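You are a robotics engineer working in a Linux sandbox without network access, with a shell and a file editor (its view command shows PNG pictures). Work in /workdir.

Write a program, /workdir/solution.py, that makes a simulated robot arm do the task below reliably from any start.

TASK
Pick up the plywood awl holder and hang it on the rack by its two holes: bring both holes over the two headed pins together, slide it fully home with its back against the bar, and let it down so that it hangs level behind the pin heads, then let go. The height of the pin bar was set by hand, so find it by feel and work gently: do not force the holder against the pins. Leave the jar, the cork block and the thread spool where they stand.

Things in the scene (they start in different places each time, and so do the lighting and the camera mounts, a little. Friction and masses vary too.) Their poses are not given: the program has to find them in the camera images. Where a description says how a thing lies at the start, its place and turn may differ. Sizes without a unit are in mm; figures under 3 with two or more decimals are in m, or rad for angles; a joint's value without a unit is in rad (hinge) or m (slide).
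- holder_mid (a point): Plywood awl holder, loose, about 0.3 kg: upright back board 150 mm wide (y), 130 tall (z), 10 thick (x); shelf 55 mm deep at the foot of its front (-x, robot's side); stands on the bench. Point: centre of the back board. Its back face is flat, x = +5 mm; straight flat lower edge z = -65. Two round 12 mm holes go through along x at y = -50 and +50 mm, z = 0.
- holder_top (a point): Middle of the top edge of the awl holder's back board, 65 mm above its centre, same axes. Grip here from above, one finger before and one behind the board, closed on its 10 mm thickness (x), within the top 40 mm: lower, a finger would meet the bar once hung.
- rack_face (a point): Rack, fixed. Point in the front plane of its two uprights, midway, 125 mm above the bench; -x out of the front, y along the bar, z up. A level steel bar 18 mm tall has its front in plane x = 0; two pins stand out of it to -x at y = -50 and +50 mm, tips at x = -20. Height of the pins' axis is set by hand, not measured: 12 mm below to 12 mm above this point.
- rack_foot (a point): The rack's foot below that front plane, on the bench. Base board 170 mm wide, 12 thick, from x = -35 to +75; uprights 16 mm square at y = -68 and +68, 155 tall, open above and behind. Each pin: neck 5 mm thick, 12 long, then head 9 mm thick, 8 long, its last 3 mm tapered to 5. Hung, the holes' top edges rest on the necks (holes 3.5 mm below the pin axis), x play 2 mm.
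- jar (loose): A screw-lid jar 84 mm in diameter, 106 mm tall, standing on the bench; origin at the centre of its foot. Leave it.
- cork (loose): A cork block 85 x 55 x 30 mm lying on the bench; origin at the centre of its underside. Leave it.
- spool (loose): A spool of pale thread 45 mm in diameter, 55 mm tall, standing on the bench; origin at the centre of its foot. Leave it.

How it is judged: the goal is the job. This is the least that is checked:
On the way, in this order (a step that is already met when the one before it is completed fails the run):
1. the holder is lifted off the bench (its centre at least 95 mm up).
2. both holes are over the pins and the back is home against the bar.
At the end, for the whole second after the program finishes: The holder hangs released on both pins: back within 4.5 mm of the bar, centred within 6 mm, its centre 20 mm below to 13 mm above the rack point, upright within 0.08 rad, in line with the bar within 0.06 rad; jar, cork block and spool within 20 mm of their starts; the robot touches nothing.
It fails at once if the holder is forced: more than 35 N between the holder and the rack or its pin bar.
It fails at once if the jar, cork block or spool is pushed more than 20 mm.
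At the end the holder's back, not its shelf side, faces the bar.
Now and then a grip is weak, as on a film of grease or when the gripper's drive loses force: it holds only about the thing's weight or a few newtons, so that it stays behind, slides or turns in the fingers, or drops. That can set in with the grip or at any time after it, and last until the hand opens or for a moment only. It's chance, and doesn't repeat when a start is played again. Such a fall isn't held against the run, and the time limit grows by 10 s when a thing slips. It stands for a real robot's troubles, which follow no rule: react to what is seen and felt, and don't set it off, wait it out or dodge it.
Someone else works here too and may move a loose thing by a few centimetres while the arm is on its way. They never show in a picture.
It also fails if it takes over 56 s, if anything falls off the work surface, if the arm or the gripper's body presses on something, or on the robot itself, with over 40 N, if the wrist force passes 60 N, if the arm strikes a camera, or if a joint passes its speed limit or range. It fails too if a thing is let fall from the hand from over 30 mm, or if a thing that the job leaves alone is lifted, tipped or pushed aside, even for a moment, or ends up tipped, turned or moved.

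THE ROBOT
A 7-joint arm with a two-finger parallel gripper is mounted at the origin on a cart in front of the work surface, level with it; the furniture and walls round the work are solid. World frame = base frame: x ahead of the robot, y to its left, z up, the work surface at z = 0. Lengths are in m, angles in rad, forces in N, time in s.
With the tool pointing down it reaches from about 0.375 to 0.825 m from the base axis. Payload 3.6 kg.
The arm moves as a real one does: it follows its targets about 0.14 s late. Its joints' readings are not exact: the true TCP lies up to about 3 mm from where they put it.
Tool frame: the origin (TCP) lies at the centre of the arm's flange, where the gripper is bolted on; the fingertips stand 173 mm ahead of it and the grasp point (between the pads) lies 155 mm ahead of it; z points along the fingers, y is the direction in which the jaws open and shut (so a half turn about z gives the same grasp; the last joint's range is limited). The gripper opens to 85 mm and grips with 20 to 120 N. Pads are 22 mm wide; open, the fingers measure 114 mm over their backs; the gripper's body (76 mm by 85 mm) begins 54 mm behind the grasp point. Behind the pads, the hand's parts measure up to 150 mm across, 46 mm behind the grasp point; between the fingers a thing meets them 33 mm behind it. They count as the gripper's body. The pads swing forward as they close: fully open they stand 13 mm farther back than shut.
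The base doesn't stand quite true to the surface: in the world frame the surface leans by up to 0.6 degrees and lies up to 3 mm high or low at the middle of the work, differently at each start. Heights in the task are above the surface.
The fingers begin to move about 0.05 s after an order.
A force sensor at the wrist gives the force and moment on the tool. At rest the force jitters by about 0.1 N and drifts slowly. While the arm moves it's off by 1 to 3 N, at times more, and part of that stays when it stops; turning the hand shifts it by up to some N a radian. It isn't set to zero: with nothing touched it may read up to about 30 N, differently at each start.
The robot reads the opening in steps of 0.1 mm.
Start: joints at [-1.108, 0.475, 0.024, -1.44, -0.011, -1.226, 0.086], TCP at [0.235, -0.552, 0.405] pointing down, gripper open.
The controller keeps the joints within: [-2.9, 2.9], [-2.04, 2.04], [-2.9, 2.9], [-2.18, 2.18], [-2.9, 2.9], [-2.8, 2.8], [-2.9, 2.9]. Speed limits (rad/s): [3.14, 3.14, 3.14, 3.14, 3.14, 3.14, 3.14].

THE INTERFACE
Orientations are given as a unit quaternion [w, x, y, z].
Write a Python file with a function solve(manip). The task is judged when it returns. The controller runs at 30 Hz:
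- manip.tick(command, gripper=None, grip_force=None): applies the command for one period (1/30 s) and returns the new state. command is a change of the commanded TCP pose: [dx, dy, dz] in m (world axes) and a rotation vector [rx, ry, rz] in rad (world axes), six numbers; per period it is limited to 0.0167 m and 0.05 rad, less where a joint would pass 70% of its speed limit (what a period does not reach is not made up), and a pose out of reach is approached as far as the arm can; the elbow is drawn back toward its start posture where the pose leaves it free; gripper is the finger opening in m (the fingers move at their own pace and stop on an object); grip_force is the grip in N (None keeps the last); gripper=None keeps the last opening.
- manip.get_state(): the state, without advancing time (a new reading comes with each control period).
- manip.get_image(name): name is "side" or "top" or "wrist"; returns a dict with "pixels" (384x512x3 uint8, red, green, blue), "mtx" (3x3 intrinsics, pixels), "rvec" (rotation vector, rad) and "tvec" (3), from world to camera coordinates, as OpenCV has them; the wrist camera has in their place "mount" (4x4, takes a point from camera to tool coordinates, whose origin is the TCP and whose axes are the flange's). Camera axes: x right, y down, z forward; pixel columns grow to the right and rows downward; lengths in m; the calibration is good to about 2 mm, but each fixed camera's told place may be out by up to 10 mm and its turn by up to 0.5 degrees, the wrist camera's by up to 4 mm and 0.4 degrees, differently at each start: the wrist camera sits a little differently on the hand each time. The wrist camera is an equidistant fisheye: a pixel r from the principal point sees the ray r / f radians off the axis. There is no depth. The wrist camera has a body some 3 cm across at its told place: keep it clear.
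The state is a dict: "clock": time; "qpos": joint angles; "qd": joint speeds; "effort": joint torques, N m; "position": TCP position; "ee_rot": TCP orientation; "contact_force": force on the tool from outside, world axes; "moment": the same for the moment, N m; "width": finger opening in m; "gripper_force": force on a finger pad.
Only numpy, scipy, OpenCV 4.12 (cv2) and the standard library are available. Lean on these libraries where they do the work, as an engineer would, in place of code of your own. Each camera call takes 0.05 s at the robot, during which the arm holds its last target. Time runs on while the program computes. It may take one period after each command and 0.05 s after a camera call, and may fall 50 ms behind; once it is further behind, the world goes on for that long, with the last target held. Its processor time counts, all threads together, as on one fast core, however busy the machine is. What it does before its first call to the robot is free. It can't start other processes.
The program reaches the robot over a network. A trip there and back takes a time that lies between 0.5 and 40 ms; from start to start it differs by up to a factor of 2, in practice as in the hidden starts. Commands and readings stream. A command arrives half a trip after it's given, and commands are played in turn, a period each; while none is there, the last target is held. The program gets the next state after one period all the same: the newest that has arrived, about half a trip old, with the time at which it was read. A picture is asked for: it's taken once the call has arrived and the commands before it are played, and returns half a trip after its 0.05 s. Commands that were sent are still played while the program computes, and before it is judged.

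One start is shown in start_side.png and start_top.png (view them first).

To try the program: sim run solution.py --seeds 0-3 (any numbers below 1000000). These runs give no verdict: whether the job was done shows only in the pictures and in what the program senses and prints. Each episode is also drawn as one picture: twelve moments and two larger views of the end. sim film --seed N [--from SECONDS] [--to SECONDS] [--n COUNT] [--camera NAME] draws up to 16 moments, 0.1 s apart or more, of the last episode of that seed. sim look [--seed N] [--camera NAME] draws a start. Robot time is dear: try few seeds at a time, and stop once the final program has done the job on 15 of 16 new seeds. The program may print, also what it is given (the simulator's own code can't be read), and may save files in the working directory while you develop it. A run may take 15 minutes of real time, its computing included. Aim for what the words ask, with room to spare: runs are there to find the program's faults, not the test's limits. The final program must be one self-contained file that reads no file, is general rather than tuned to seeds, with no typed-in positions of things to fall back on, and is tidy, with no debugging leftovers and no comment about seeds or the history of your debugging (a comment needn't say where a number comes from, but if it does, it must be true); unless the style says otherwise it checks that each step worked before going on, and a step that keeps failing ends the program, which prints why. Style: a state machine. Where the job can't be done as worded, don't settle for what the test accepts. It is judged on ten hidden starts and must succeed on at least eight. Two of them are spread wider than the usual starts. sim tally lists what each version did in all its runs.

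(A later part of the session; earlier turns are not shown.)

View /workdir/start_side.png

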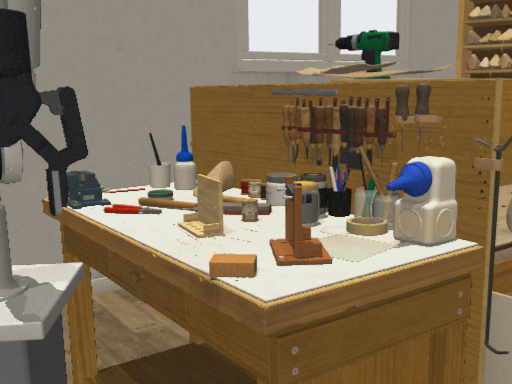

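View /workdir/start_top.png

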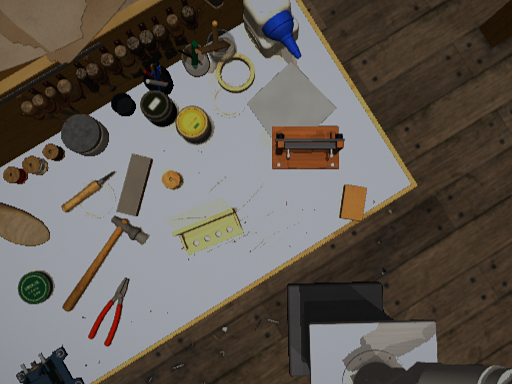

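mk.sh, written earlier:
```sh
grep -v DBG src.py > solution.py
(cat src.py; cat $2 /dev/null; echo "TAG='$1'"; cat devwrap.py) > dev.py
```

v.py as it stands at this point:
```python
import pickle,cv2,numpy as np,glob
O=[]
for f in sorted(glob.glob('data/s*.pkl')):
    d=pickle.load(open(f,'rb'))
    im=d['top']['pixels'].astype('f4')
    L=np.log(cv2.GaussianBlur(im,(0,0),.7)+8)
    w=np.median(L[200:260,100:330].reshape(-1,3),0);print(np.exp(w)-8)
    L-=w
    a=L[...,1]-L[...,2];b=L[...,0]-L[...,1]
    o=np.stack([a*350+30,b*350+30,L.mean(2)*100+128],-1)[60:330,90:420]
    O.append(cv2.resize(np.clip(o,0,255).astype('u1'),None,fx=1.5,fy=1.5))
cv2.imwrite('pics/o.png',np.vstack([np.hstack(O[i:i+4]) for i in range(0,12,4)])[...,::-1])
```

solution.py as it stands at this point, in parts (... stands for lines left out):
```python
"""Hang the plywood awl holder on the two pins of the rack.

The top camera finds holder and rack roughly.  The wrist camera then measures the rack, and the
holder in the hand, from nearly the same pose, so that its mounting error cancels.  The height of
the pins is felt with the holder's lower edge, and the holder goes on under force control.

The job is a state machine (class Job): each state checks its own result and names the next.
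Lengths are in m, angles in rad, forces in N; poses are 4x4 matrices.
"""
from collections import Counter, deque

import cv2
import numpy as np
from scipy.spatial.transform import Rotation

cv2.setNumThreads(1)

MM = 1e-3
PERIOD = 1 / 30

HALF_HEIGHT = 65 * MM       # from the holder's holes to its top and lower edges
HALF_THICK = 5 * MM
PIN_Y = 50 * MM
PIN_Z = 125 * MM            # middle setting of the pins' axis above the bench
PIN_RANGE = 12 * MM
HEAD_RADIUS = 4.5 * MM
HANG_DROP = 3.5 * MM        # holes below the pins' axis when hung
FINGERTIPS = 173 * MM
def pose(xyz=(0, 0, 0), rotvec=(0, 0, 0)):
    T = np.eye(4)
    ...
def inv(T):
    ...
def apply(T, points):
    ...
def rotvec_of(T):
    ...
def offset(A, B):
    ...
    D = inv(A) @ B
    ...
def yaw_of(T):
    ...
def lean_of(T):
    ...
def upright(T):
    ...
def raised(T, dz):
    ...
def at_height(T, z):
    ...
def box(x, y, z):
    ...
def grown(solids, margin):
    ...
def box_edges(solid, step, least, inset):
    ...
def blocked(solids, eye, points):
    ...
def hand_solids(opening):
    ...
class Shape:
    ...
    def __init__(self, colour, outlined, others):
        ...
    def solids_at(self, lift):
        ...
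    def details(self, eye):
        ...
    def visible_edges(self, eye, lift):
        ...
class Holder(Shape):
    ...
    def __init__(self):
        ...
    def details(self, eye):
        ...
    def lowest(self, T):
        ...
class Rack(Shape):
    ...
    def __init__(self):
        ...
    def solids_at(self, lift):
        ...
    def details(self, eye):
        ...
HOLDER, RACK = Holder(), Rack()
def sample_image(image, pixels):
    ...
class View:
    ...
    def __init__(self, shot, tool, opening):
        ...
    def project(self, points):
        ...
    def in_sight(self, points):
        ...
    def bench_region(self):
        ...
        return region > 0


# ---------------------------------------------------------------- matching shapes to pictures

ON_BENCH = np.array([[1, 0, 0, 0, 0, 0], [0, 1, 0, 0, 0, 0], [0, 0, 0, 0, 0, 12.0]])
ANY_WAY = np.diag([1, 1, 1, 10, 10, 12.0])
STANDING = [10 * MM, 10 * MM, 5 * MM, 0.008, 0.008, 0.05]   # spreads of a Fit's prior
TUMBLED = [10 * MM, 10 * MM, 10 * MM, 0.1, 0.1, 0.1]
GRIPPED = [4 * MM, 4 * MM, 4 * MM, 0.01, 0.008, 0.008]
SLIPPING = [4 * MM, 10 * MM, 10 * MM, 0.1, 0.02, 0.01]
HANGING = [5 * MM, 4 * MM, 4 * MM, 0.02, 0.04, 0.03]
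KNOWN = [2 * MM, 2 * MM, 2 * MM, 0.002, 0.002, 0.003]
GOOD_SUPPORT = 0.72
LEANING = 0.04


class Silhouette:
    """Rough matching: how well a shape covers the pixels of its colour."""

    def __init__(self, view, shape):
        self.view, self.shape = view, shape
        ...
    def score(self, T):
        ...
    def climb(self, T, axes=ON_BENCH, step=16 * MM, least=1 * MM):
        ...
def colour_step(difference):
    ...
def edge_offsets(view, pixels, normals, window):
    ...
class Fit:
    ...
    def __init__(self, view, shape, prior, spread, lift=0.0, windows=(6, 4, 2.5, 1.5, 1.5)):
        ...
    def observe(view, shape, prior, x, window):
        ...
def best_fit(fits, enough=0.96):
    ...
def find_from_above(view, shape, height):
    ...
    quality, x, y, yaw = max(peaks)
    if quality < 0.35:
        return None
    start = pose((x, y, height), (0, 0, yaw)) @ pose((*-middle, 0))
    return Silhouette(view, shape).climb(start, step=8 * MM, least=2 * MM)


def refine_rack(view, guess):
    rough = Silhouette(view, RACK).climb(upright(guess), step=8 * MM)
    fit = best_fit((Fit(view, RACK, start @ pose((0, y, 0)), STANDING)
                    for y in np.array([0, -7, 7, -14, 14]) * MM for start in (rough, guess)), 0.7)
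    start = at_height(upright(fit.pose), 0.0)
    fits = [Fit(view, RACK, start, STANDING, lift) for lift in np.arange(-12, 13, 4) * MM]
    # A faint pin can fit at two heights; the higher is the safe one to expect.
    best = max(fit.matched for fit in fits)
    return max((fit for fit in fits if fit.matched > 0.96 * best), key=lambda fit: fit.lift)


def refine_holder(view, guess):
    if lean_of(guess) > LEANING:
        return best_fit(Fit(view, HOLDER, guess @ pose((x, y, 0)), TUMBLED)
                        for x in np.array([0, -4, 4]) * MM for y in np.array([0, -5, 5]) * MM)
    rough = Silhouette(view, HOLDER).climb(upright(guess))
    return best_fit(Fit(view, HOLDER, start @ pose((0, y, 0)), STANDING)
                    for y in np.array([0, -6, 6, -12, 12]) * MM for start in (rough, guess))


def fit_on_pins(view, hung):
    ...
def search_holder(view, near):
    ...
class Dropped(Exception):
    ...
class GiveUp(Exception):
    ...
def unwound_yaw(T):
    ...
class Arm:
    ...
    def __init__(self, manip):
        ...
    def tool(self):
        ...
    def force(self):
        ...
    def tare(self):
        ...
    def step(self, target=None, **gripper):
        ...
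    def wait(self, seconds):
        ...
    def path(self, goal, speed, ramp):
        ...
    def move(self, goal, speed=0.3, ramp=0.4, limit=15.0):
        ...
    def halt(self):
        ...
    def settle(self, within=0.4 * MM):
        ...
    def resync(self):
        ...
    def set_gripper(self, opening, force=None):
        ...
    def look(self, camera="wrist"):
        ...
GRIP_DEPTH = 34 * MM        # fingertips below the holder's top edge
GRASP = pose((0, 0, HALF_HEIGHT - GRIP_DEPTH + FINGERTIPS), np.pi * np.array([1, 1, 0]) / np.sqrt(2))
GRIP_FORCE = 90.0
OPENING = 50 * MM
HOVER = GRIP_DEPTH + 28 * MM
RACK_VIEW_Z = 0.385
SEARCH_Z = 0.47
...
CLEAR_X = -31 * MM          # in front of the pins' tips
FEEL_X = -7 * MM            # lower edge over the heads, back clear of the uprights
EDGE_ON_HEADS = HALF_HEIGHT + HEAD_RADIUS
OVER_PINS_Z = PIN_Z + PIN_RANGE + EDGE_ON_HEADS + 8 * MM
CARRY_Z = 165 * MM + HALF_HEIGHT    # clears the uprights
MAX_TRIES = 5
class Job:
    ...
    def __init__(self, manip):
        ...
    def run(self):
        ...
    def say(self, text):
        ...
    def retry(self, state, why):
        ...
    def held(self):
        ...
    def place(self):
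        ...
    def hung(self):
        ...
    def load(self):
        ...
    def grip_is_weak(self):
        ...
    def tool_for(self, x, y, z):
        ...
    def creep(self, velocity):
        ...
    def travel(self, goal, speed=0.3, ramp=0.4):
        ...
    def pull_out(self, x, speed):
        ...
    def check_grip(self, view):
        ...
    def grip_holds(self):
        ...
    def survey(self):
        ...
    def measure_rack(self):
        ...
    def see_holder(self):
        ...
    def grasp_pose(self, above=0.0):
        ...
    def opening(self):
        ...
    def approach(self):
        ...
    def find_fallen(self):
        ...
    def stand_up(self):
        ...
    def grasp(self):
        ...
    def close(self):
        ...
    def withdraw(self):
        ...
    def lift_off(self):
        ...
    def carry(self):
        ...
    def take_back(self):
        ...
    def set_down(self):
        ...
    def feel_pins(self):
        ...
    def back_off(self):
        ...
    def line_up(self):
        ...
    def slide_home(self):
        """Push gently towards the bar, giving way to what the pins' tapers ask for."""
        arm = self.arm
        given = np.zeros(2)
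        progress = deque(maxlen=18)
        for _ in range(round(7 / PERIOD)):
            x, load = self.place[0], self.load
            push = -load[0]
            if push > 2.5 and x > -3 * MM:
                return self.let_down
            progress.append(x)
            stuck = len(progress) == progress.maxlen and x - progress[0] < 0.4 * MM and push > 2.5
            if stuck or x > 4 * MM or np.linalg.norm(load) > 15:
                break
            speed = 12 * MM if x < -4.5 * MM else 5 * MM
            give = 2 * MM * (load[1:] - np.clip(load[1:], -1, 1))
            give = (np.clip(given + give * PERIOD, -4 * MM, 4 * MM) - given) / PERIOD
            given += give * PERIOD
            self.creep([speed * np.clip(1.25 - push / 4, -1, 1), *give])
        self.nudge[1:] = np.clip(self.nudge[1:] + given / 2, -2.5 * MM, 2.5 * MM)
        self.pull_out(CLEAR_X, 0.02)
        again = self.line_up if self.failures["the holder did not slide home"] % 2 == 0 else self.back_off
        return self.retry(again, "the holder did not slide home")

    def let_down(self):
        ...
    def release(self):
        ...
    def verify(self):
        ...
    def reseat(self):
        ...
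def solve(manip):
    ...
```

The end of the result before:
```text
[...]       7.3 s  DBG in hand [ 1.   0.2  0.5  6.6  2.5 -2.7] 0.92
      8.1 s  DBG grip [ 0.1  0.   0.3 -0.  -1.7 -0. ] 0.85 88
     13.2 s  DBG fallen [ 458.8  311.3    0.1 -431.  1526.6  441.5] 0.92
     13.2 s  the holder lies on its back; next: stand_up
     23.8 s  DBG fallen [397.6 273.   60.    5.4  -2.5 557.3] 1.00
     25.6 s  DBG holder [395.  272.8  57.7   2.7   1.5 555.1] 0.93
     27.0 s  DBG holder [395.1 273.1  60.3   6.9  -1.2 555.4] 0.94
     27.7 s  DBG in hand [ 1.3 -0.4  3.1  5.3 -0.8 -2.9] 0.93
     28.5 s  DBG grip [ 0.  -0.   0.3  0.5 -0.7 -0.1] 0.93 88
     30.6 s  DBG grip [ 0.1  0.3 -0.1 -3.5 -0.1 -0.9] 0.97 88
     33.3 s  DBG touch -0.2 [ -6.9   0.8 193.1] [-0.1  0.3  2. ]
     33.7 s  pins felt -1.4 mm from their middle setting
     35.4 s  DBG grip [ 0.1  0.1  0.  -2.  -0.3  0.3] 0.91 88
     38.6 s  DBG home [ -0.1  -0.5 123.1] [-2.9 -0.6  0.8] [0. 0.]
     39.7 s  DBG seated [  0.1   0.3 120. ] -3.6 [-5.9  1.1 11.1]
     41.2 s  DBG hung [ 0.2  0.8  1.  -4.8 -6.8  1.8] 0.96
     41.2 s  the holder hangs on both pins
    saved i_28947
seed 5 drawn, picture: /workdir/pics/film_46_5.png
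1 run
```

```bash
cd /workdir; python3 - <<'E'
s=open('src.py').read()
def rep(a,b):
    global s
    assert s.count(a)==1,a
    s=s.replace(a,b)
a=s.index('            if push > 2.5 and x > -3 * MM:');b=s.index('            if stuck or')
s=s[:a]+'''            progress.append(x)
            stuck = len(progress) == progress.maxlen and x - progress[0] < 0.4 * MM and push > 2.5
            if push > 2.5 and x > (-3 * MM if stuck else -1.5 * MM):
                self.say(f"DBG home {self.place * 1e3} {load} {given * 1e3}")
                return self.let_down
'''+s[b:]
open('src.py','w').write(s)
E
sh mk.sh j; python3 -m pyflakes solution.py 2>&1 | head; awk 'length>110' solution.py; sed -n '/^# -* the job/,$p' solution.py
```

```text
solution.py:983:9: local variable 'arm' is assigned to but never used
        fit = best_fit(Fit(view, HOLDER, pads @ pose(rotvec=(roll, 0, 0)) @ inv(pads) @ raised(expected, -sag),
        vacated = (np.abs(apply(inv(self.home), points)[..., :2] + [27 * MM, 0]) < [55 * MM, 100 * MM]).all(axis=2)
# ---------------------------------------------------------------- the job

GRIP_DEPTH = 34 * MM        # fingertips below the holder's top edge
GRASP = pose((0, 0, HALF_HEIGHT - GRIP_DEPTH + FINGERTIPS), np.pi * np.array([1, 1, 0]) / np.sqrt(2))
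GRIP_FORCE = 90.0
OPENING = 50 * MM
HOVER = GRIP_DEPTH + 28 * MM
RACK_VIEW_Z = 0.385
SEARCH_Z = 0.47

# Places of the holder at the rack: x of its back face, z of its holes.
CLEAR_X = -31 * MM          # in front of the pins' tips
FEEL_X = -7 * MM            # lower edge over the heads, back clear of the uprights
EDGE_ON_HEADS = HALF_HEIGHT + HEAD_RADIUS
OVER_PINS_Z = PIN_Z + PIN_RANGE + EDGE_ON_HEADS + 8 * MM
CARRY_Z = 165 * MM + HALF_HEIGHT    # clears the uprights

MAX_TRIES = 5


class Job:
    """Each state is a method that returns the next state, or None when the job is done."""

    def __init__(self, manip):
        self.arm = Arm(manip)
        self.failures = Counter()
        self.overview = None    # the top view at the start
        self.rack = None        # pose of the rack's foot
        self.lift = 0.0         # the bar's setting as seen: only says where to slow down
        self.pin_z = None       # the pins' height as felt
        self.holder = None      # pose of the holder when last seen out of the hand
        self.home = None        # where it stood at first
        self.in_hand = None     # its pose in the tool frame
        self.off_centre = 0.0   # how far off the jaws' middle the camera sees a gripped board
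        self.nudge = np.zeros(3)    # correction of the aim, learnt from the pins' tapers

    def run(self):
        state = self.survey
        while state:
            try:
                state = state()
            except Dropped:
                self.holder = self.held
                self.arm.halt()
                state = self.retry(self.find_fallen, "the holder fell out of the hand")

    def say(self, text):
        print(f"{self.arm.state['clock']:5.1f} s  {text}")

    def retry(self, state, why):
        self.failures[why] += 1
        if self.failures[why] >= MAX_TRIES:
            raise GiveUp(f"{why}, {MAX_TRIES} times")
        self.say(f"{why}; next: {state.__name__}")
        return state

    # ---- helpers

    @property
    def held(self):
        """Pose of the holder in the hand."""
        return self.arm.tool @ self.in_hand

    @property
    def place(self):
        """The held holder in the rack's frame: x of its back face, y and z of its centre."""
        return apply(inv(self.rack) @ self.held, np.array([HALF_THICK, 0, 0]))

    @property
    def hung(self):
        """Pose of the holder when the job is done."""
        return self.rack @ pose((-HALF_THICK, 0, self.pin_z - HANG_DROP))

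    @property
    def load(self):
        """Force on the hand in the rack's axes."""
        return self.arm.force @ self.rack[:3, :3]

    @property
    def grip_is_weak(self):
        return max(s["gripper_force"] for s in self.arm.recent) < 0.65 * GRIP_FORCE

    def tool_for(self, x, y, z):
        """The tool pose that puts the holder at this place, square to the rack."""
        return self.rack @ pose((x - HALF_THICK, y, z)) @ inv(self.in_hand)

    def creep(self, velocity):
        """One period at a velocity given in the rack's axes."""
        self.arm.step(pose(self.rack[:3, :3] @ velocity * PERIOD) @ self.arm.target)

    def travel(self, goal, speed=0.3, ramp=0.4):
        if not self.arm.move(goal, speed, ramp):
            raise GiveUp("the hand met something on its way")

    def pull_out(self, x, speed):
        """Straight away from the rack, until the holder's back is at x."""
        self.travel(pose(self.rack[:3, 0] * (x - self.place[0])) @ self.arm.tool, speed, 0.2)

    def check_grip(self, view):
        """Measure the holder in the hand.  Returns "firm", "shifted" or "failing"."""
        expected = view.tool @ self.in_hand
        fit = Fit(view, HOLDER, expected, GRIPPED)
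        change = offset(expected, fit.pose)
        if fit.support > GOOD_SUPPORT and np.abs(change[1:3]).max() < 2 * MM and abs(change[3]) < 0.015:
            return "firm"
        pads = view.tool @ pose((0, 0, FINGERTIPS - GRIP_DEPTH / 2)) @ pose(rotvec=rotvec_of(self.in_hand))
        fit = best_fit(Fit(view, HOLDER, pads @ pose(rotvec=(roll, 0, 0)) @ inv(pads) @ raised(expected, -sag),
                           SLIPPING) for sag in np.arange(4) * 9 * MM for roll in (0, -0.1, 0.1, -0.2, 0.2))
        if fit.support < GOOD_SUPPORT:
            return "failing"
        self.in_hand = inv(view.tool) @ fit.pose
        _, side, up, roll, _, _ = offset(np.eye(4), GRASP @ self.in_hand)
        self.say(f"the holder has slipped: {-up / MM:.0f} mm down, turned {roll:.2f} rad")
        return "shifted" if up > -16 * MM and abs(roll) < 0.15 else "failing"

    def grip_holds(self):
        """Whether the holder sits still in the hand; a shift that has ended is allowed for."""
        verdict = self.check_grip(self.arm.look())
        if verdict == "shifted":
            self.arm.wait(0.2)
            verdict = self.check_grip(self.arm.look())
        return verdict == "firm"

    # ---- finding things

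    def survey(self):
        self.overview = self.arm.look("top")
        self.holder = find_from_above(self.overview, HOLDER, HALF_HEIGHT)
        self.rack = find_from_above(self.overview, RACK, 0.0)
        if self.holder is None or self.rack is None:
            return self.retry(self.survey, "holder or rack not found in the top view")
        return self.measure_rack

    def measure_rack(self):
        arm = self.arm
        self.travel(at_height(upright(self.rack) @ pose((-12 * MM, -10 * MM, 0)) @ GRASP, RACK_VIEW_Z), 0.45)
        arm.settle()
        view = arm.look()
        arm.resync()
        fit = refine_rack(view, self.rack)
        if fit.support < GOOD_SUPPORT:
            self.rack = fit.pose
            return self.retry(self.measure_rack, "the rack's edges were not found")
        self.rack, self.lift = fit.pose, np.clip(fit.lift, -PIN_RANGE, PIN_RANGE)
        return self.approach

    def see_holder(self):
        """Update the pose of the holder under the hand.  Returns whether it was found."""
        fit = refine_holder(self.arm.look(), self.holder)
        if fit.support > GOOD_SUPPORT:
            self.holder = fit.pose
        return fit.support > GOOD_SUPPORT

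    def grasp_pose(self, above=0.0):
        holder = upright(self.holder) if lean_of(self.holder) < LEANING else self.holder
        return holder @ pose((-self.off_centre, 0, above)) @ GRASP

    def opening(self):
        """Finger opening for the grasp: narrower where the rack is close behind the board."""
        x, y, z = apply(inv(self.rack) @ self.holder, np.array([0, 0, HALF_HEIGHT - GRIP_DEPTH]))
        if abs(y) > 0.1 or z > PIN_Z + self.lift + 22 * MM:
            return OPENING
        return np.clip(2 * (-x - 22 * MM), 17 * MM, OPENING)

    def approach(self):
        """Hover over the holder until it is seen right under the hand: it may have been moved."""
        self.arm.step(gripper=self.opening())
        self.travel(self.grasp_pose(HOVER))
        self.arm.settle(1 * MM)
        if not self.see_holder():
            return self.retry(self.find_fallen, "the holder is not where it was")
        error = offset(self.arm.tool, self.grasp_pose(HOVER))
        if abs(error[0]) > 25 * MM or abs(error[1]) > 0.28 * self.opening() or abs(error[5]) > 0.15:
            return self.retry(self.approach, "the holder is not under the hand")
        return self.grasp

    def find_fallen(self):
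        """Look for the holder from high up, after it has fallen or gone missing."""
        arm = self.arm
        self.travel(at_height(arm.target, max(arm.target[2, 3], RACK_VIEW_Z)))
        arm.step(gripper=0.085)
        spot = pose(self.holder[:3, 3], (0, 0, yaw_of(self.rack))) @ pose((-0.03, -0.04, 0))
        self.travel(at_height(spot @ GRASP, SEARCH_Z))
        arm.settle(1 * MM)
        view = arm.look()
        fit = search_holder(view, self.holder[:3, 3])
        if self.pin_z is not None:
            fit = best_fit([fit, fit_on_pins(view, self.hung)])
        if fit.support < 0.5:
            return self.retry(self.find_fallen, "the holder was not found")
        self.holder = fit.pose
        if self.holder[2, 0] < -0.95:
            return self.retry(self.stand_up, "the holder lies on its back")
        if lean_of(self.holder) > 0.6:
            raise GiveUp("the holder has toppled onto its face or side, where it cannot be gripped")
        return self.approach

    def stand_up(self):
        """Press the shut fingertips on the shelf's edge and roll the holder onto its foot."""
        arm = self.arm
        pivot, edge = apply(self.holder, np.array([[5, 0, -65], [-60, 0, -57]]) * MM)
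        heading = np.arctan2(self.holder[1, 2], self.holder[0, 2])
        forward = -np.array([np.cos(heading), np.sin(heading), 0])
        if np.cos(heading - np.arctan2(edge[1], edge[0])) < -0.5:   # keeps the last joint in range
            heading += np.pi
        press = pose(edge + [0, 0, FINGERTIPS], (0, 0, heading)) @ pose(rotvec=(np.pi, 0, 0))
        arm.step(gripper=0.0)
        self.travel(at_height(press, RACK_VIEW_Z))
        self.travel(raised(press, 10 * MM))
        arm.settle(1 * MM)
        arm.tare()
        if arm.move(raised(press, -10 * MM), 0.007, 0.1, limit=2.0):
            self.say("the shelf's edge was not felt")
        else:
            radius = np.linalg.norm(edge - pivot)
            angles = np.linspace(np.arcsin((edge - pivot) @ forward / radius), 1.33, 110)
            arc = radius * (np.outer(np.sin(angles), forward) + np.outer(np.cos(angles), [0, 0, 1]))
            start, dip = arm.target, 0.5 * MM
            for angle, point in zip(angles, arc):
                # Friction must hold the edge at first; later, pushing down is enough.
                wanted = np.interp(angle, [0.2, 0.6], [10, 2])
                dip = np.clip(dip + MM * PERIOD * (wanted - arm.force[2]), -5 * MM, 5 * MM)
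                arm.step(raised(pose(point - arc[0]) @ start, -dip))
                if np.linalg.norm(arm.force) > 28:
                    arm.halt()
                    break
            arm.wait(0.4)
        self.travel(at_height(pose(12 * MM * forward) @ arm.target, RACK_VIEW_Z))
        self.holder = pose(pivot + [0, 0, HALF_HEIGHT], (0, 0, np.arctan2(-forward[1], -forward[0])))
        return self.find_fallen

    # ---- picking up

    def grasp(self):
        """Bring the fingers down on both sides of the board."""
        arm = self.arm
        by_rack = np.linalg.norm((self.holder - self.rack)[:2, 3]) < 60 * MM
        arm.tare()
        reached = arm.move(self.grasp_pose(), 0.04 if by_rack else 0.1, 0.3, limit=6.0)
        arm.settle(1 * MM)
        if reached and self.see_holder():
            error = np.abs(offset(arm.tool, self.grasp_pose()))
            if error[:3].max() < 6 * MM and error[5] < 0.06:
                return self.close
        return self.retry(self.withdraw, "the fingers did not come round the board")

    def close(self):
        arm = self.arm
        arm.set_gripper(0.0, GRIP_FORCE)
        view = arm.look()
        expected = view.tool @ inv(GRASP)
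        fit = best_fit(Fit(view, HOLDER, expected @ pose((x, y, 0)), GRIPPED)
                       for y in np.array([0, -3, 3]) * MM for x in np.array([0, -3, 3]) * MM)
        if not 7 * MM < arm.state["width"] < 13 * MM or fit.support < GOOD_SUPPORT:
            arm.set_gripper(self.opening())
            return self.retry(self.withdraw, "the fingers did not close on the board")
        self.in_hand = inv(view.tool) @ fit.pose
        self.off_centre = offset(expected, fit.pose)[0]
        arm.holding = True
        x, y, z = self.place
        on_pins = self.pin_z is not None and x > -20 * MM and np.hypot(y, z - self.pin_z) < 10 * MM
        return self.reseat if on_pins else self.lift_off

    def withdraw(self):
        self.travel(self.arm.target @ pose((0, 0, -HOVER)), 0.15)
        return self.approach

    def lift_off(self):
        arm = self.arm
        if self.home is None:
            self.home = upright(self.holder)
        self.travel(raised(arm.target, 15 * MM), 0.1, 0.25)
        arm.settle(2 * MM)
        if self.check_grip(arm.look()) != "firm" or self.grip_is_weak:
            return self.retry(self.set_down, "the grip is too weak to lift the holder")
        x, y, _ = self.place
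        if x > CLEAR_X - 8 * MM and abs(y) < 0.15:
            self.pull_out(CLEAR_X - 12 * MM, 0.06)
        return self.carry

    def carry(self):
        """Up over everything on the bench, and across to the front of the rack."""
        goal = self.tool_for(CLEAR_X - 8 * MM, 0, CARRY_Z)
        self.travel(at_height(self.arm.target, goal[2, 3]), 0.3, 0.3)
        if self.grip_is_weak:
            return self.retry(self.set_down, "the grip is failing")
        self.travel(goal, 0.3)
        self.arm.settle(2 * MM)
        if not self.grip_holds() or self.grip_is_weak:
            return self.retry(self.take_back, "the grip is failing")
        return self.feel_pins

    def take_back(self):
        """Bring the holder over a free place on the bench, to grip it afresh."""
        arm = self.arm
        self.pull_out(-55 * MM, 0.1)
        footprint = np.stack(np.meshgrid(np.arange(-125, -45, 4), np.arange(-90, 91, 4), [10]), axis=-1)
        points = apply(self.rack, footprint[:, :, 0] * MM)
        bare = sample_image(self.overview.masks["bench"].astype(np.float32), self.overview.project(points))
        vacated = (np.abs(apply(inv(self.home), points)[..., :2] + [27 * MM, 0]) < [55 * MM, 100 * MM]).all(axis=2)
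        if np.mean((bare > 0.5) | vacated) < 0.98:
            self.travel(self.tool_for(-55 * MM, 0, CARRY_Z), 0.2)
            self.travel(at_height(self.home @ inv(self.in_hand), arm.target[2, 3]), 0.2)
        return self.set_down

    def set_down(self):
        """Lower the holder until the bench carries it, and let go."""
        arm = self.arm
        arm.tare()
        gap = HOLDER.lowest(arm.target @ self.in_hand)
        if gap > 25 * MM:
            arm.move(raised(arm.target, 20 * MM - gap), 0.12, 0.3, limit=5.0)
            arm.settle(1 * MM)
            self.check_grip(arm.look())
        gap = HOLDER.lowest(arm.target @ self.in_hand)
        arm.move(raised(arm.target, -max(gap, 0) - 7 * MM), 0.015, 0.1, limit=5.0)
        if HOLDER.lowest(self.held) > 20 * MM:
            raise GiveUp("something is in the way of setting the holder down")
        self.holder = at_height(upright(self.held), HALF_HEIGHT)
        arm.holding = False
        arm.set_gripper(self.opening())
        if not self.see_holder():
            return self.retry(self.find_fallen, "the holder is not where it was")
        return self.grasp

    # ---- hanging up

    def feel_pins(self):
        """Find the pins' height by lowering the holder's lower edge onto their heads."""
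        arm = self.arm
        arm.tare()
        if not arm.move(self.tool_for(FEEL_X, 0, OVER_PINS_Z), 0.08, 0.25, limit=6.0):
            return self.retry(self.back_off, "the holder bumped on its way over the pins")
        arm.wait(0.25)
        arm.tare()
        likely = PIN_Z + self.lift + EDGE_ON_HEADS
        sideways = deque(maxlen=15)
        for _ in range(round(7 / PERIOD)):
            _, y, touch = self.place
            sideways.append(y)
            if self.load[2] > 1.8 or touch < PIN_Z - PIN_RANGE + EDGE_ON_HEADS - 6 * MM:
                break
            self.creep([0, 0, -np.clip(2.0 * (touch - likely - 2 * MM), 6 * MM, 20 * MM)])
        if self.load[2] <= 1.8:
            return self.retry(self.back_off, "the pins were not felt")
        # The slow descent shows how far sideways the arm runs from its target.
        arm.target = pose(self.rack[:3, 1] * np.median(sideways)) @ arm.target
        arm.move(self.tool_for(FEEL_X, 0, touch + 7 * MM), 0.1, 0.1)
        for _ in range(15):
            if self.place[2] < touch + 1.5 * MM:
                arm.step()
        if touch > PIN_Z + PIN_RANGE + EDGE_ON_HEADS + 5 * MM:
            return self.retry(self.back_off, "the holder touched higher up than the pins can be")
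        self.pin_z = touch - EDGE_ON_HEADS
        self.say(f"pins felt {(self.pin_z - PIN_Z) / MM:+.1f} mm from their middle setting")
        self.travel(self.tool_for(CLEAR_X - 2 * MM, 0, touch + 5 * MM), 0.12, 0.25)
        return self.line_up

    def back_off(self):
        """Away from the pins and up, to feel for them again."""
        self.pull_out(CLEAR_X - 8 * MM, 0.05)
        self.arm.settle(1 * MM)
        if not self.grip_holds() or self.grip_is_weak:
            return self.retry(self.take_back, "the grip is failing")
        self.travel(self.tool_for(CLEAR_X - 8 * MM, 0, OVER_PINS_Z), 0.15, 0.3)
        return self.feel_pins

    def line_up(self):
        """Holes in front of the pins, checked with both holder and rack in one picture."""
        arm = self.arm
        self.travel(self.tool_for(CLEAR_X, 0, self.pin_z), 0.15, 0.3)
        arm.settle(0.6 * MM)
        view = arm.look()
        if self.check_grip(view) != "firm":
            return self.retry(self.back_off, "the holder has moved in the hand")
        view.occluders.append((view.tool @ self.in_hand, grown(HOLDER.solids, 1.5 * MM)))
        fit = Fit(view, RACK, self.rack, KNOWN, self.pin_z - PIN_Z, windows=(3, 2, 1.5))
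        pins = pose((0, 0, self.pin_z))
        sideways = offset(self.rack @ pins, fit.pose @ pins)[1]
        if fit.support > GOOD_SUPPORT:
            self.rack = self.rack @ pose((0, sideways, 0))
        arm.tare()
        self.travel(self.tool_for(*(self.nudge + [CLEAR_X + 3 * MM, 0, self.pin_z])), 0.02, PERIOD)
        return self.slide_home

    def slide_home(self):
        """Push gently towards the bar, giving way to what the pins' tapers ask for."""
        arm = self.arm
        given = np.zeros(2)
        progress = deque(maxlen=18)
        for _ in range(round(7 / PERIOD)):
            x, load = self.place[0], self.load
            push = -load[0]
            progress.append(x)
            stuck = len(progress) == progress.maxlen and x - progress[0] < 0.4 * MM and push > 2.5
            if push > 2.5 and x > (-3 * MM if stuck else -1.5 * MM):
                return self.let_down
            if stuck or x > 4 * MM or np.linalg.norm(load) > 15:
                break
            speed = 12 * MM if x < -4.5 * MM else 5 * MM
            give = 2 * MM * (load[1:] - np.clip(load[1:], -1, 1))
            give = (np.clip(given + give * PERIOD, -4 * MM, 4 * MM) - given) / PERIOD
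            given += give * PERIOD
            self.creep([speed * np.clip(1.25 - push / 4, -1, 1), *give])
        self.nudge[1:] = np.clip(self.nudge[1:] + given / 2, -2.5 * MM, 2.5 * MM)
        self.pull_out(CLEAR_X, 0.02)
        again = self.line_up if self.failures["the holder did not slide home"] % 2 == 0 else self.back_off
        return self.retry(again, "the holder did not slide home")

    def let_down(self):
        """Lower the holder along the bar until the pins' necks carry it."""
        start = self.place[2]
        for _ in range(round(3 / PERIOD)):
            push, _, carried = self.load * [-1, 1, 1]
            if carried > 3.0 + 0.8 * max(push, 0):
                self.arm.halt()
                return self.release
            if self.place[2] < start - 12 * MM:
                break
            self.creep([np.clip(1.0 * MM * (1.5 - push), -4 * MM, 1 * MM), 0, -5 * MM])
        return self.retry(self.back_off, "the pins did not take the holder's weight")

    def release(self):
        arm = self.arm
        self.holder = self.held
        arm.holding = False
        arm.set_gripper(36 * MM)
        self.travel(raised(arm.target, 55 * MM), 0.12, 0.3)
        arm.settle(1 * MM)
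        return self.verify

    def verify(self):
        """See that the holder hangs level behind the heads."""
        fit = fit_on_pins(self.arm.look(), self.hung)
        error = offset(self.hung, fit.pose)
        if fit.support < GOOD_SUPPORT:
            return self.retry(self.find_fallen, "the holder is not seen on the rack")
        if (np.abs(error) > [3 * MM, 4.5 * MM, 6 * MM, 0.05, 0.06, 0.04]).any():
            self.holder = fit.pose
            return self.retry(self.approach, "the holder does not hang level behind the heads")
        self.say("the holder hangs on both pins")
        return None

    def reseat(self):
        """Gripped again on the pins: lift it clear of them, to slide it home once more."""
        self.arm.move(self.tool_for(self.place[0], 0, self.pin_z), 0.008, 0.2, limit=12.0)
        self.arm.settle()
        self.arm.tare()
        return self.slide_home


def solve(manip):
    job = Job(manip)
    try:
        job.run()
    except GiveUp as why:
        job.say(f"giving up: {why}")
```

```bash
cd /workdir; python3 - <<'E'
s=open('src.py').read()
def rep(a,b):
    global s
    assert s.count(a)==1,a
    s=s.replace(a,b)
def between(a,b,new):
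    global s
    i=s.index(a);j=s.index(b,i);s=s[:i]+new+s[j:]
between('        pads = view.tool @','        self.say(f"DBG regrip','''        pads = view.tool @ pose((0, 0, FINGERTIPS - GRIP_DEPTH / 2), rotvec_of(self.in_hand))
        starts = (pads @ pose(rotvec=(roll, 0, 0)) @ inv(pads) @ raised(expected, -sag)
                  for sag in np.arange(4) * 9 * MM for roll in (0, -0.1, 0.1, -0.2, 0.2))
        fit = best_fit(Fit(view, HOLDER, start, SLIPPING) for start in starts)
''')
rep("_, side, up, roll, _, _ = offset(np.eye(4), GRASP @ self.in_hand)","up, roll = offset(np.eye(4), GRASP @ self.in_hand)[2:4]")
between('        vacated = ','        if np.mean((bare','''        from_home = apply(inv(self.home), points)[..., :2] / MM + [27, 0]
        vacated = (np.abs(from_home) < [55, 100]).all(axis=2)
''')
rep('''        gap = HOLDER.lowest(arm.target @ self.in_hand)
        if gap > 25 * MM:
            arm.move(raised(arm.target, 20 * MM - gap), 0.12, 0.3, limit=5.0)
''','''        if HOLDER.lowest(arm.target @ self.in_hand) > 30 * MM:
            self.check_grip(arm.look())
            gap = HOLDER.lowest(arm.target @ self.in_hand)
            arm.move(raised(arm.target, min(20 * MM - gap, 0)), 0.12, 0.3, limit=5.0)
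''')
rep('''asks for."""''' if False else '''tapers ask for."""
        arm = self.arm
''','''tapers ask for."""
''')
rep('''        self.holder = self.held
        arm.holding = False
        arm.set_gripper(36''','''        self.holder = self.held
        arm.holding = False
        arm.set_gripper(36''')
rep('GOOD_SUPPORT = 0.72\nLEANING = 0.04\n','GOOD_SUPPORT = 0.72         # of the holder\'s edges\nRACK_SUPPORT = 0.6          # lower, as its dark sides often show no edge\nLEANING = 0.04              # a holder that leans more is not standing flat\n')
rep('''        if fit.support < GOOD_SUPPORT:
            self.rack = fit.pose''','''        if fit.support < RACK_SUPPORT:
            self.rack = fit.pose''')
rep('''STANDING = [10 * MM, 10 * MM, 5 * MM, 0.008, 0.008, 0.05]   # spreads of a Fit's prior''','''
# Spreads of a Fit's prior: along x, y, z and about them.
STANDING = [10 * MM, 10 * MM, 5 * MM, 0.008, 0.008, 0.05]''')
rep('0.002, 0.002, 0.003]\n','0.002, 0.002, 0.003]\n\n')
rep('''def refine_rack(view, guess):
''','''def refine_rack(view, guess):
    """Fit of the rack in a wrist view, from a rough pose."""
''')
rep('''def refine_holder(view, guess):
''','''def refine_holder(view, guess):
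    """Fit of the loose holder in a wrist view, from a rough pose."""
''')
rep('''The job is a state machine (class Job): each state checks its own result and names the next.
''','''The job is a state machine (class Job): each state checks its own result and names the next.

    survey > measure_rack > approach > grasp > close > lift_off > carry
           > feel_pins > line_up > slide_home > let_down > release > verify

The other states recover from a missed grasp (withdraw), a weak grip (take_back, set_down), a fall
(find_fallen, stand_up), a blocked insertion (back_off) or a holder left on the heads (reseat).

''')
open('src.py','w').write(s)
E
sh mk.sh j; python3 -m pyflakes solution.py; grep -c DBG solution.py; md5sum solution.py; sim run solution.py --seeds 100-107
```

```text
0
7a75b0705fb6fcbaab4f2e7ae9aef057  solution.py
seed 100: ran (20.77 s, 0.42 s of it while the program computed)
  peaks (forces smoothed over 0.04 s; joint_speed as a share of its limit): {'wrist_N': 8.96, 'joint_speed': 0.25}
  printed:
     11.8 s  pins felt +7.6 mm from their middle setting
     19.3 s  the holder hangs on both pins
seed 101: ran (22.76 s, 0.5 s of it while the program computed)
  peaks (forces smoothed over 0.04 s; joint_speed as a share of its limit): {'wrist_N': 9.42, 'joint_speed': 0.21}
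  printed:
     13.9 s  pins felt +9.4 mm from their middle setting
     21.3 s  the holder hangs on both pins
seed 102: ran (23.52 s, 0.47 s of it while the program computed)
  peaks (forces smoothed over 0.04 s; joint_speed as a share of its limit): {'wrist_N': 10.7, 'joint_speed': 0.23}; upsets: ['holder was moved 26 mm at 4.8 s']
  printed:
      5.7 s  the holder is not under the hand; next: approach
     14.6 s  pins felt +9.1 mm from their middle setting
     22.0 s  the holder hangs on both pins
seed 103: ran (22.77 s, 0.28 s of it while the program computed)
  peaks (forces smoothed over 0.04 s; joint_speed as a share of its limit): {'wrist_N': 12.22, 'joint_speed': 0.49}; upsets: ['holder was moved 18 mm at 3.8 s']
  printed:
      5.0 s  the holder is not under the hand; next: approach
     14.0 s  pins felt -4.7 mm from their middle setting
     21.4 s  the holder hangs on both pins
seed 104: ran (21.55 s, 0.69 s of it while the program computed)
  peaks (forces smoothed over 0.04 s; joint_speed as a share of its limit): {'wrist_N': 10.37, 'joint_speed': 0.24}
  printed:
     12.6 s  pins felt +5.7 mm from their middle setting
     20.1 s  the holder hangs on both pins
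seed 105: ran (22.21 s, 0.53 s of it while the program computed)
  peaks (forces smoothed over 0.04 s; joint_speed as a share of its limit): {'wrist_N': 12.52, 'joint_speed': 0.23}; upsets: ['holder was moved 29 mm at 4.1 s']
  printed:
      5.0 s  the holder is not under the hand; next: approach
     13.4 s  pins felt +10.5 mm from their middle setting
     20.7 s  the holder hangs on both pins
seed 106: ran (23.12 s, 0.49 s of it while the program computed)
  peaks (forces smoothed over 0.04 s; joint_speed as a share of its limit): {'wrist_N': 12.01, 'joint_speed': 0.22}
  printed:
     14.2 s  pins felt -3.5 mm from their middle setting
     21.6 s  the holder hangs on both pins
seed 107: ran (22.11 s, 0.27 s of it while the program computed)
  peaks (forces smoothed over 0.04 s; joint_speed as a share of its limit): {'wrist_N': 8.73, 'joint_speed': 0.46}
  printed:
     13.3 s  pins felt -1.0 mm from their middle setting
     20.8 s  the holder hangs on both pins
seed 100 drawn, picture: /workdir/pics/film_54_100.png
seed 101 drawn, picture: /workdir/pics/film_54_101.png
seed 102 drawn, picture: /workdir/pics/film_54_102.png
seed 103 drawn, picture: /workdir/pics/film_54_103.png
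seed 104 drawn, picture: /workdir/pics/film_54_104.png
seed 105 drawn, picture: /workdir/pics/film_54_105.png
seed 106 drawn, picture: /workdir/pics/film_54_106.png
seed 107 drawn, picture: /workdir/pics/film_54_107.png
8 run
```

```bash
cd /workdir; sim run solution.py --seeds 108-115; python3 - <<'E'
import cv2,glob,numpy as np
I=[]
for s in range(100,116):
    f=glob.glob('pics/film_*_%d.png'%s)[0];im=cv2.imread(f)
    w=im[675+120:675+340,200:420];a=cv2.resize(im[450+60:450+170,900+130:900+240],(220,220),interpolation=cv2.INTER_CUBIC)
    o=np.hstack([w,a]);cv2.putText(o,str(s),(4,16),0,.6,(0,0,255),2);I.append(o)
cv2.imwrite('pics/o.png',np.vstack([np.hstack(I[i:i+4]) for i in range(0,16,4)]))
E
```

View /workdir/pics/o.png

```text
seed 108: ran (21.61 s, 0.33 s of it while the program computed)
  peaks (forces smoothed over 0.04 s; joint_speed as a share of its limit): {'wrist_N': 12.62, 'joint_speed': 0.23}; upsets: ['holder was moved 27 mm at 2.3 s']
  printed:
     12.7 s  pins felt -0.2 mm from their middle setting
     20.3 s  the holder hangs on both pins
seed 109: ran (22.53 s, 0.28 s of it while the program computed)
  peaks (forces smoothed over 0.04 s; joint_speed as a share of its limit): {'wrist_N': 9.63, 'joint_speed': 0.2}
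  printed:
     14.1 s  pins felt -7.4 mm from their middle setting
     21.2 s  the holder hangs on both pins
seed 110: ran (24.93 s, 0.46 s of it while the program computed)
  peaks (forces smoothed over 0.04 s; joint_speed as a share of its limit): {'wrist_N': 10.45, 'joint_speed': 0.22}
  printed:
      5.6 s  the holder is not under the hand; next: approach
     15.9 s  pins felt -10.2 mm from their middle setting
     23.6 s  the holder hangs on both pins
seed 111: ran (22.16 s, 0.59 s of it while the program computed)
  peaks (forces smoothed over 0.04 s; joint_speed as a share of its limit): {'wrist_N': 11.22, 'joint_speed': 0.43}
  printed:
     13.0 s  pins felt +7.7 mm from their middle setting
     20.7 s  the holder hangs on both pins
seed 112: ran (22.14 s, 0.42 s of it while the program computed)
  peaks (forces smoothed over 0.04 s; joint_speed as a share of its limit): {'wrist_N': 9.97, 'joint_speed': 0.26}
  printed:
     13.3 s  pins felt +2.0 mm from their middle setting
     20.8 s  the holder hangs on both pins
seed 113: ran (22.61 s, 0.31 s of it while the program computed)
  peaks (forces smoothed over 0.04 s; joint_speed as a share of its limit): {'wrist_N': 11.16, 'joint_speed': 0.22}
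  printed:
     13.9 s  pins felt +0.2 mm from their middle setting
     21.3 s  the holder hangs on both pins
seed 114: ran (23.3 s, 0.27 s of it while the program computed)
  peaks (forces smoothed over 0.04 s; joint_speed as a share of its limit): {'wrist_N': 11.82, 'joint_speed': 0.31}
  printed:
     14.6 s  pins felt -0.9 mm from their middle setting
     22.0 s  the holder hangs on both pins
seed 115: ran (26.33 s, 0.44 s of it while the program computed)
  peaks (forces smoothed over 0.04 s; joint_speed as a share of its limit): {'wrist_N': 10.09, 'joint_speed': 0.5}
  printed:
      8.2 s  the grip is too weak to lift the holder; next: set_down
     14.1 s  the holder has slipped: 6 mm down, turned 0.00 rad
     17.5 s  pins felt +3.0 mm from their middle setting
     25.0 s  the holder hangs on both pins
seed 108 drawn, picture: /workdir/pics/film_62_108.png
seed 109 drawn, picture: /workdir/pics/film_62_109.png
seed 110 drawn, picture: /workdir/pics/film_62_110.png
seed 111 drawn, picture: /workdir/pics/film_62_111.png
seed 112 drawn, picture: /workdir/pics/film_62_112.png
seed 113 drawn, picture: /workdir/pics/film_62_113.png
seed 114 drawn, picture: /workdir/pics/film_62_114.png
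seed 115 drawn, picture: /workdir/pics/film_62_115.png
8 run
```

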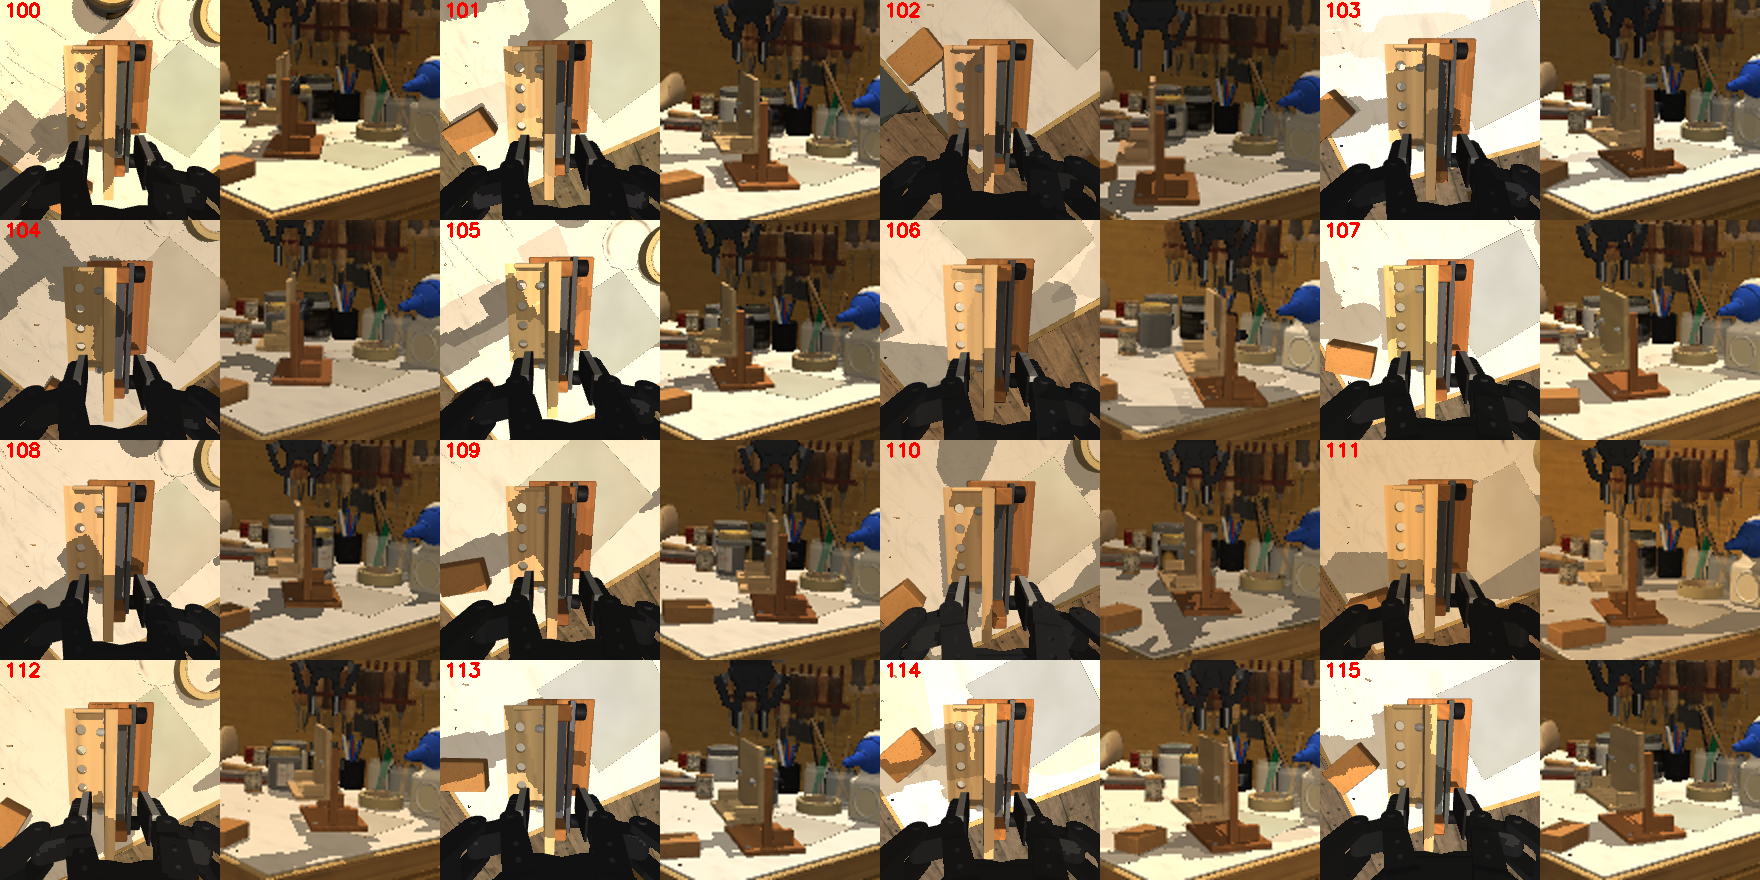

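```bash
cd /workdir; md5sum solution.py; sim tally solution.py | tail -25; sim tally | tail -30 | cut -c1-170; grep -nE "seed|open\(|DBG|pickle" solution.py
```

```text
7a75b0705fb6fcbaab4f2e7ae9aef057  solution.py
version 1, probe0.py: 12 runs, on seeds 0-11; peak wrist force 0 N, highest fall 0 mm, largest shift of a thing to be left alone 0 mm
version 2, probe1.py: 1 runs, on seeds 0; peak wrist force 3 N, highest fall 0 mm, largest shift of a thing to be left alone 0 mm
version 3, dev.py: 2 runs, on seeds 0-1; peak wrist force 9 N, highest fall 0 mm, largest shift of a thing to be left alone 0 mm
version 4, dev.py: 6 runs, on seeds 2-7; peak wrist force 11 N, highest fall 0 mm, largest shift of a thing to be left alone 0 mm
version 5, dev.py: 9 runs, on seeds 5,8-15; peak wrist force 13 N, highest fall 0 mm, largest shift of a thing to be left alone 0 mm
version 6, dev.py: 8 runs, on seeds 0-7; peak wrist force 12 N, highest fall 111 mm, largest shift of a thing to be left alone 12 mm
version 7, dev.py: 1 runs, on seeds 0; peak wrist force 11 N, highest fall 94 mm, largest shift of a thing to be left alone 0 mm
version 8, dev.py: 1 runs, on seeds 1; peak wrist force 27 N, highest fall 0 mm, largest shift of a thing to be left alone 0 mm
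version 9, dev.py: 4 runs, on seeds 0-1,6-7; peak wrist force 36 N, highest fall 0 mm, largest shift of a thing to be left alone 0 mm
version 10, dev.py: 1 runs, on seeds 6; peak wrist force 13 N, highest fall 0 mm, largest shift of a thing to be left alone 0 mm
version 11, dev.py: 1 runs, on seeds 5; peak wrist force 24 N, highest fall 0 mm, largest shift of a thing to be left alone 0 mm
version 12, solution.py as it stands: 16 runs, on seeds 100-115; peak wrist force 13 N, highest fall 0 mm, largest shift of a thing to be left alone 0 mm
version 1, probe0.py: 12 runs, on seeds 0-11; peak wrist force 0 N, highest fall 0 mm, largest shift of a thing to be left alone 0 mm
version 2, probe1.py: 1 runs, on seeds 0; peak wrist force 3 N, highest fall 0 mm, largest shift of a thing to be left alone 0 mm
version 3, dev.py: 2 runs, on seeds 0-1; peak wrist force 9 N, highest fall 0 mm, largest shift of a thing to be left alone 0 mm
version 4, dev.py: 6 runs, on seeds 2-7; peak wrist force 11 N, highest fall 0 mm, largest shift of a thing to be left alone 0 mm
version 5, dev.py: 9 runs, on seeds 5,8-15; peak wrist force 13 N, highest fall 0 mm, largest shift of a thing to be left alone 0 mm
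version 6, dev.py: 8 runs, on seeds 0-7; peak wrist force 12 N, highest fall 111 mm, largest shift of a thing to be left alone 12 mm
version 7, dev.py: 1 runs, on seeds 0; peak wrist force 11 N, highest fall 94 mm, largest shift of a thing to be left alone 0 mm
version 8, dev.py: 1 runs, on seeds 1; peak wrist force 27 N, highest fall 0 mm, largest shift of a thing to be left alone 0 mm
version 9, dev.py: 4 runs, on seeds 0-1,6-7; peak wrist force 36 N, highest fall 0 mm, largest shift of a thing to be left alone 0 mm
version 10, dev.py: 1 runs, on seeds 6; peak wrist force 13 N, highest fall 0 mm, largest shift of a thing to be left alone 0 mm
version 11, dev.py: 1 runs, on seeds 5; peak wrist force 24 N, highest fall 0 mm, largest shift of a thing to be left alone 0 mm
version 12, solution.py as it stands: 16 runs, on seeds 100-115; peak wrist force 13 N, highest fall 0 mm, largest shift of a thing to be left alone 0 mm
```

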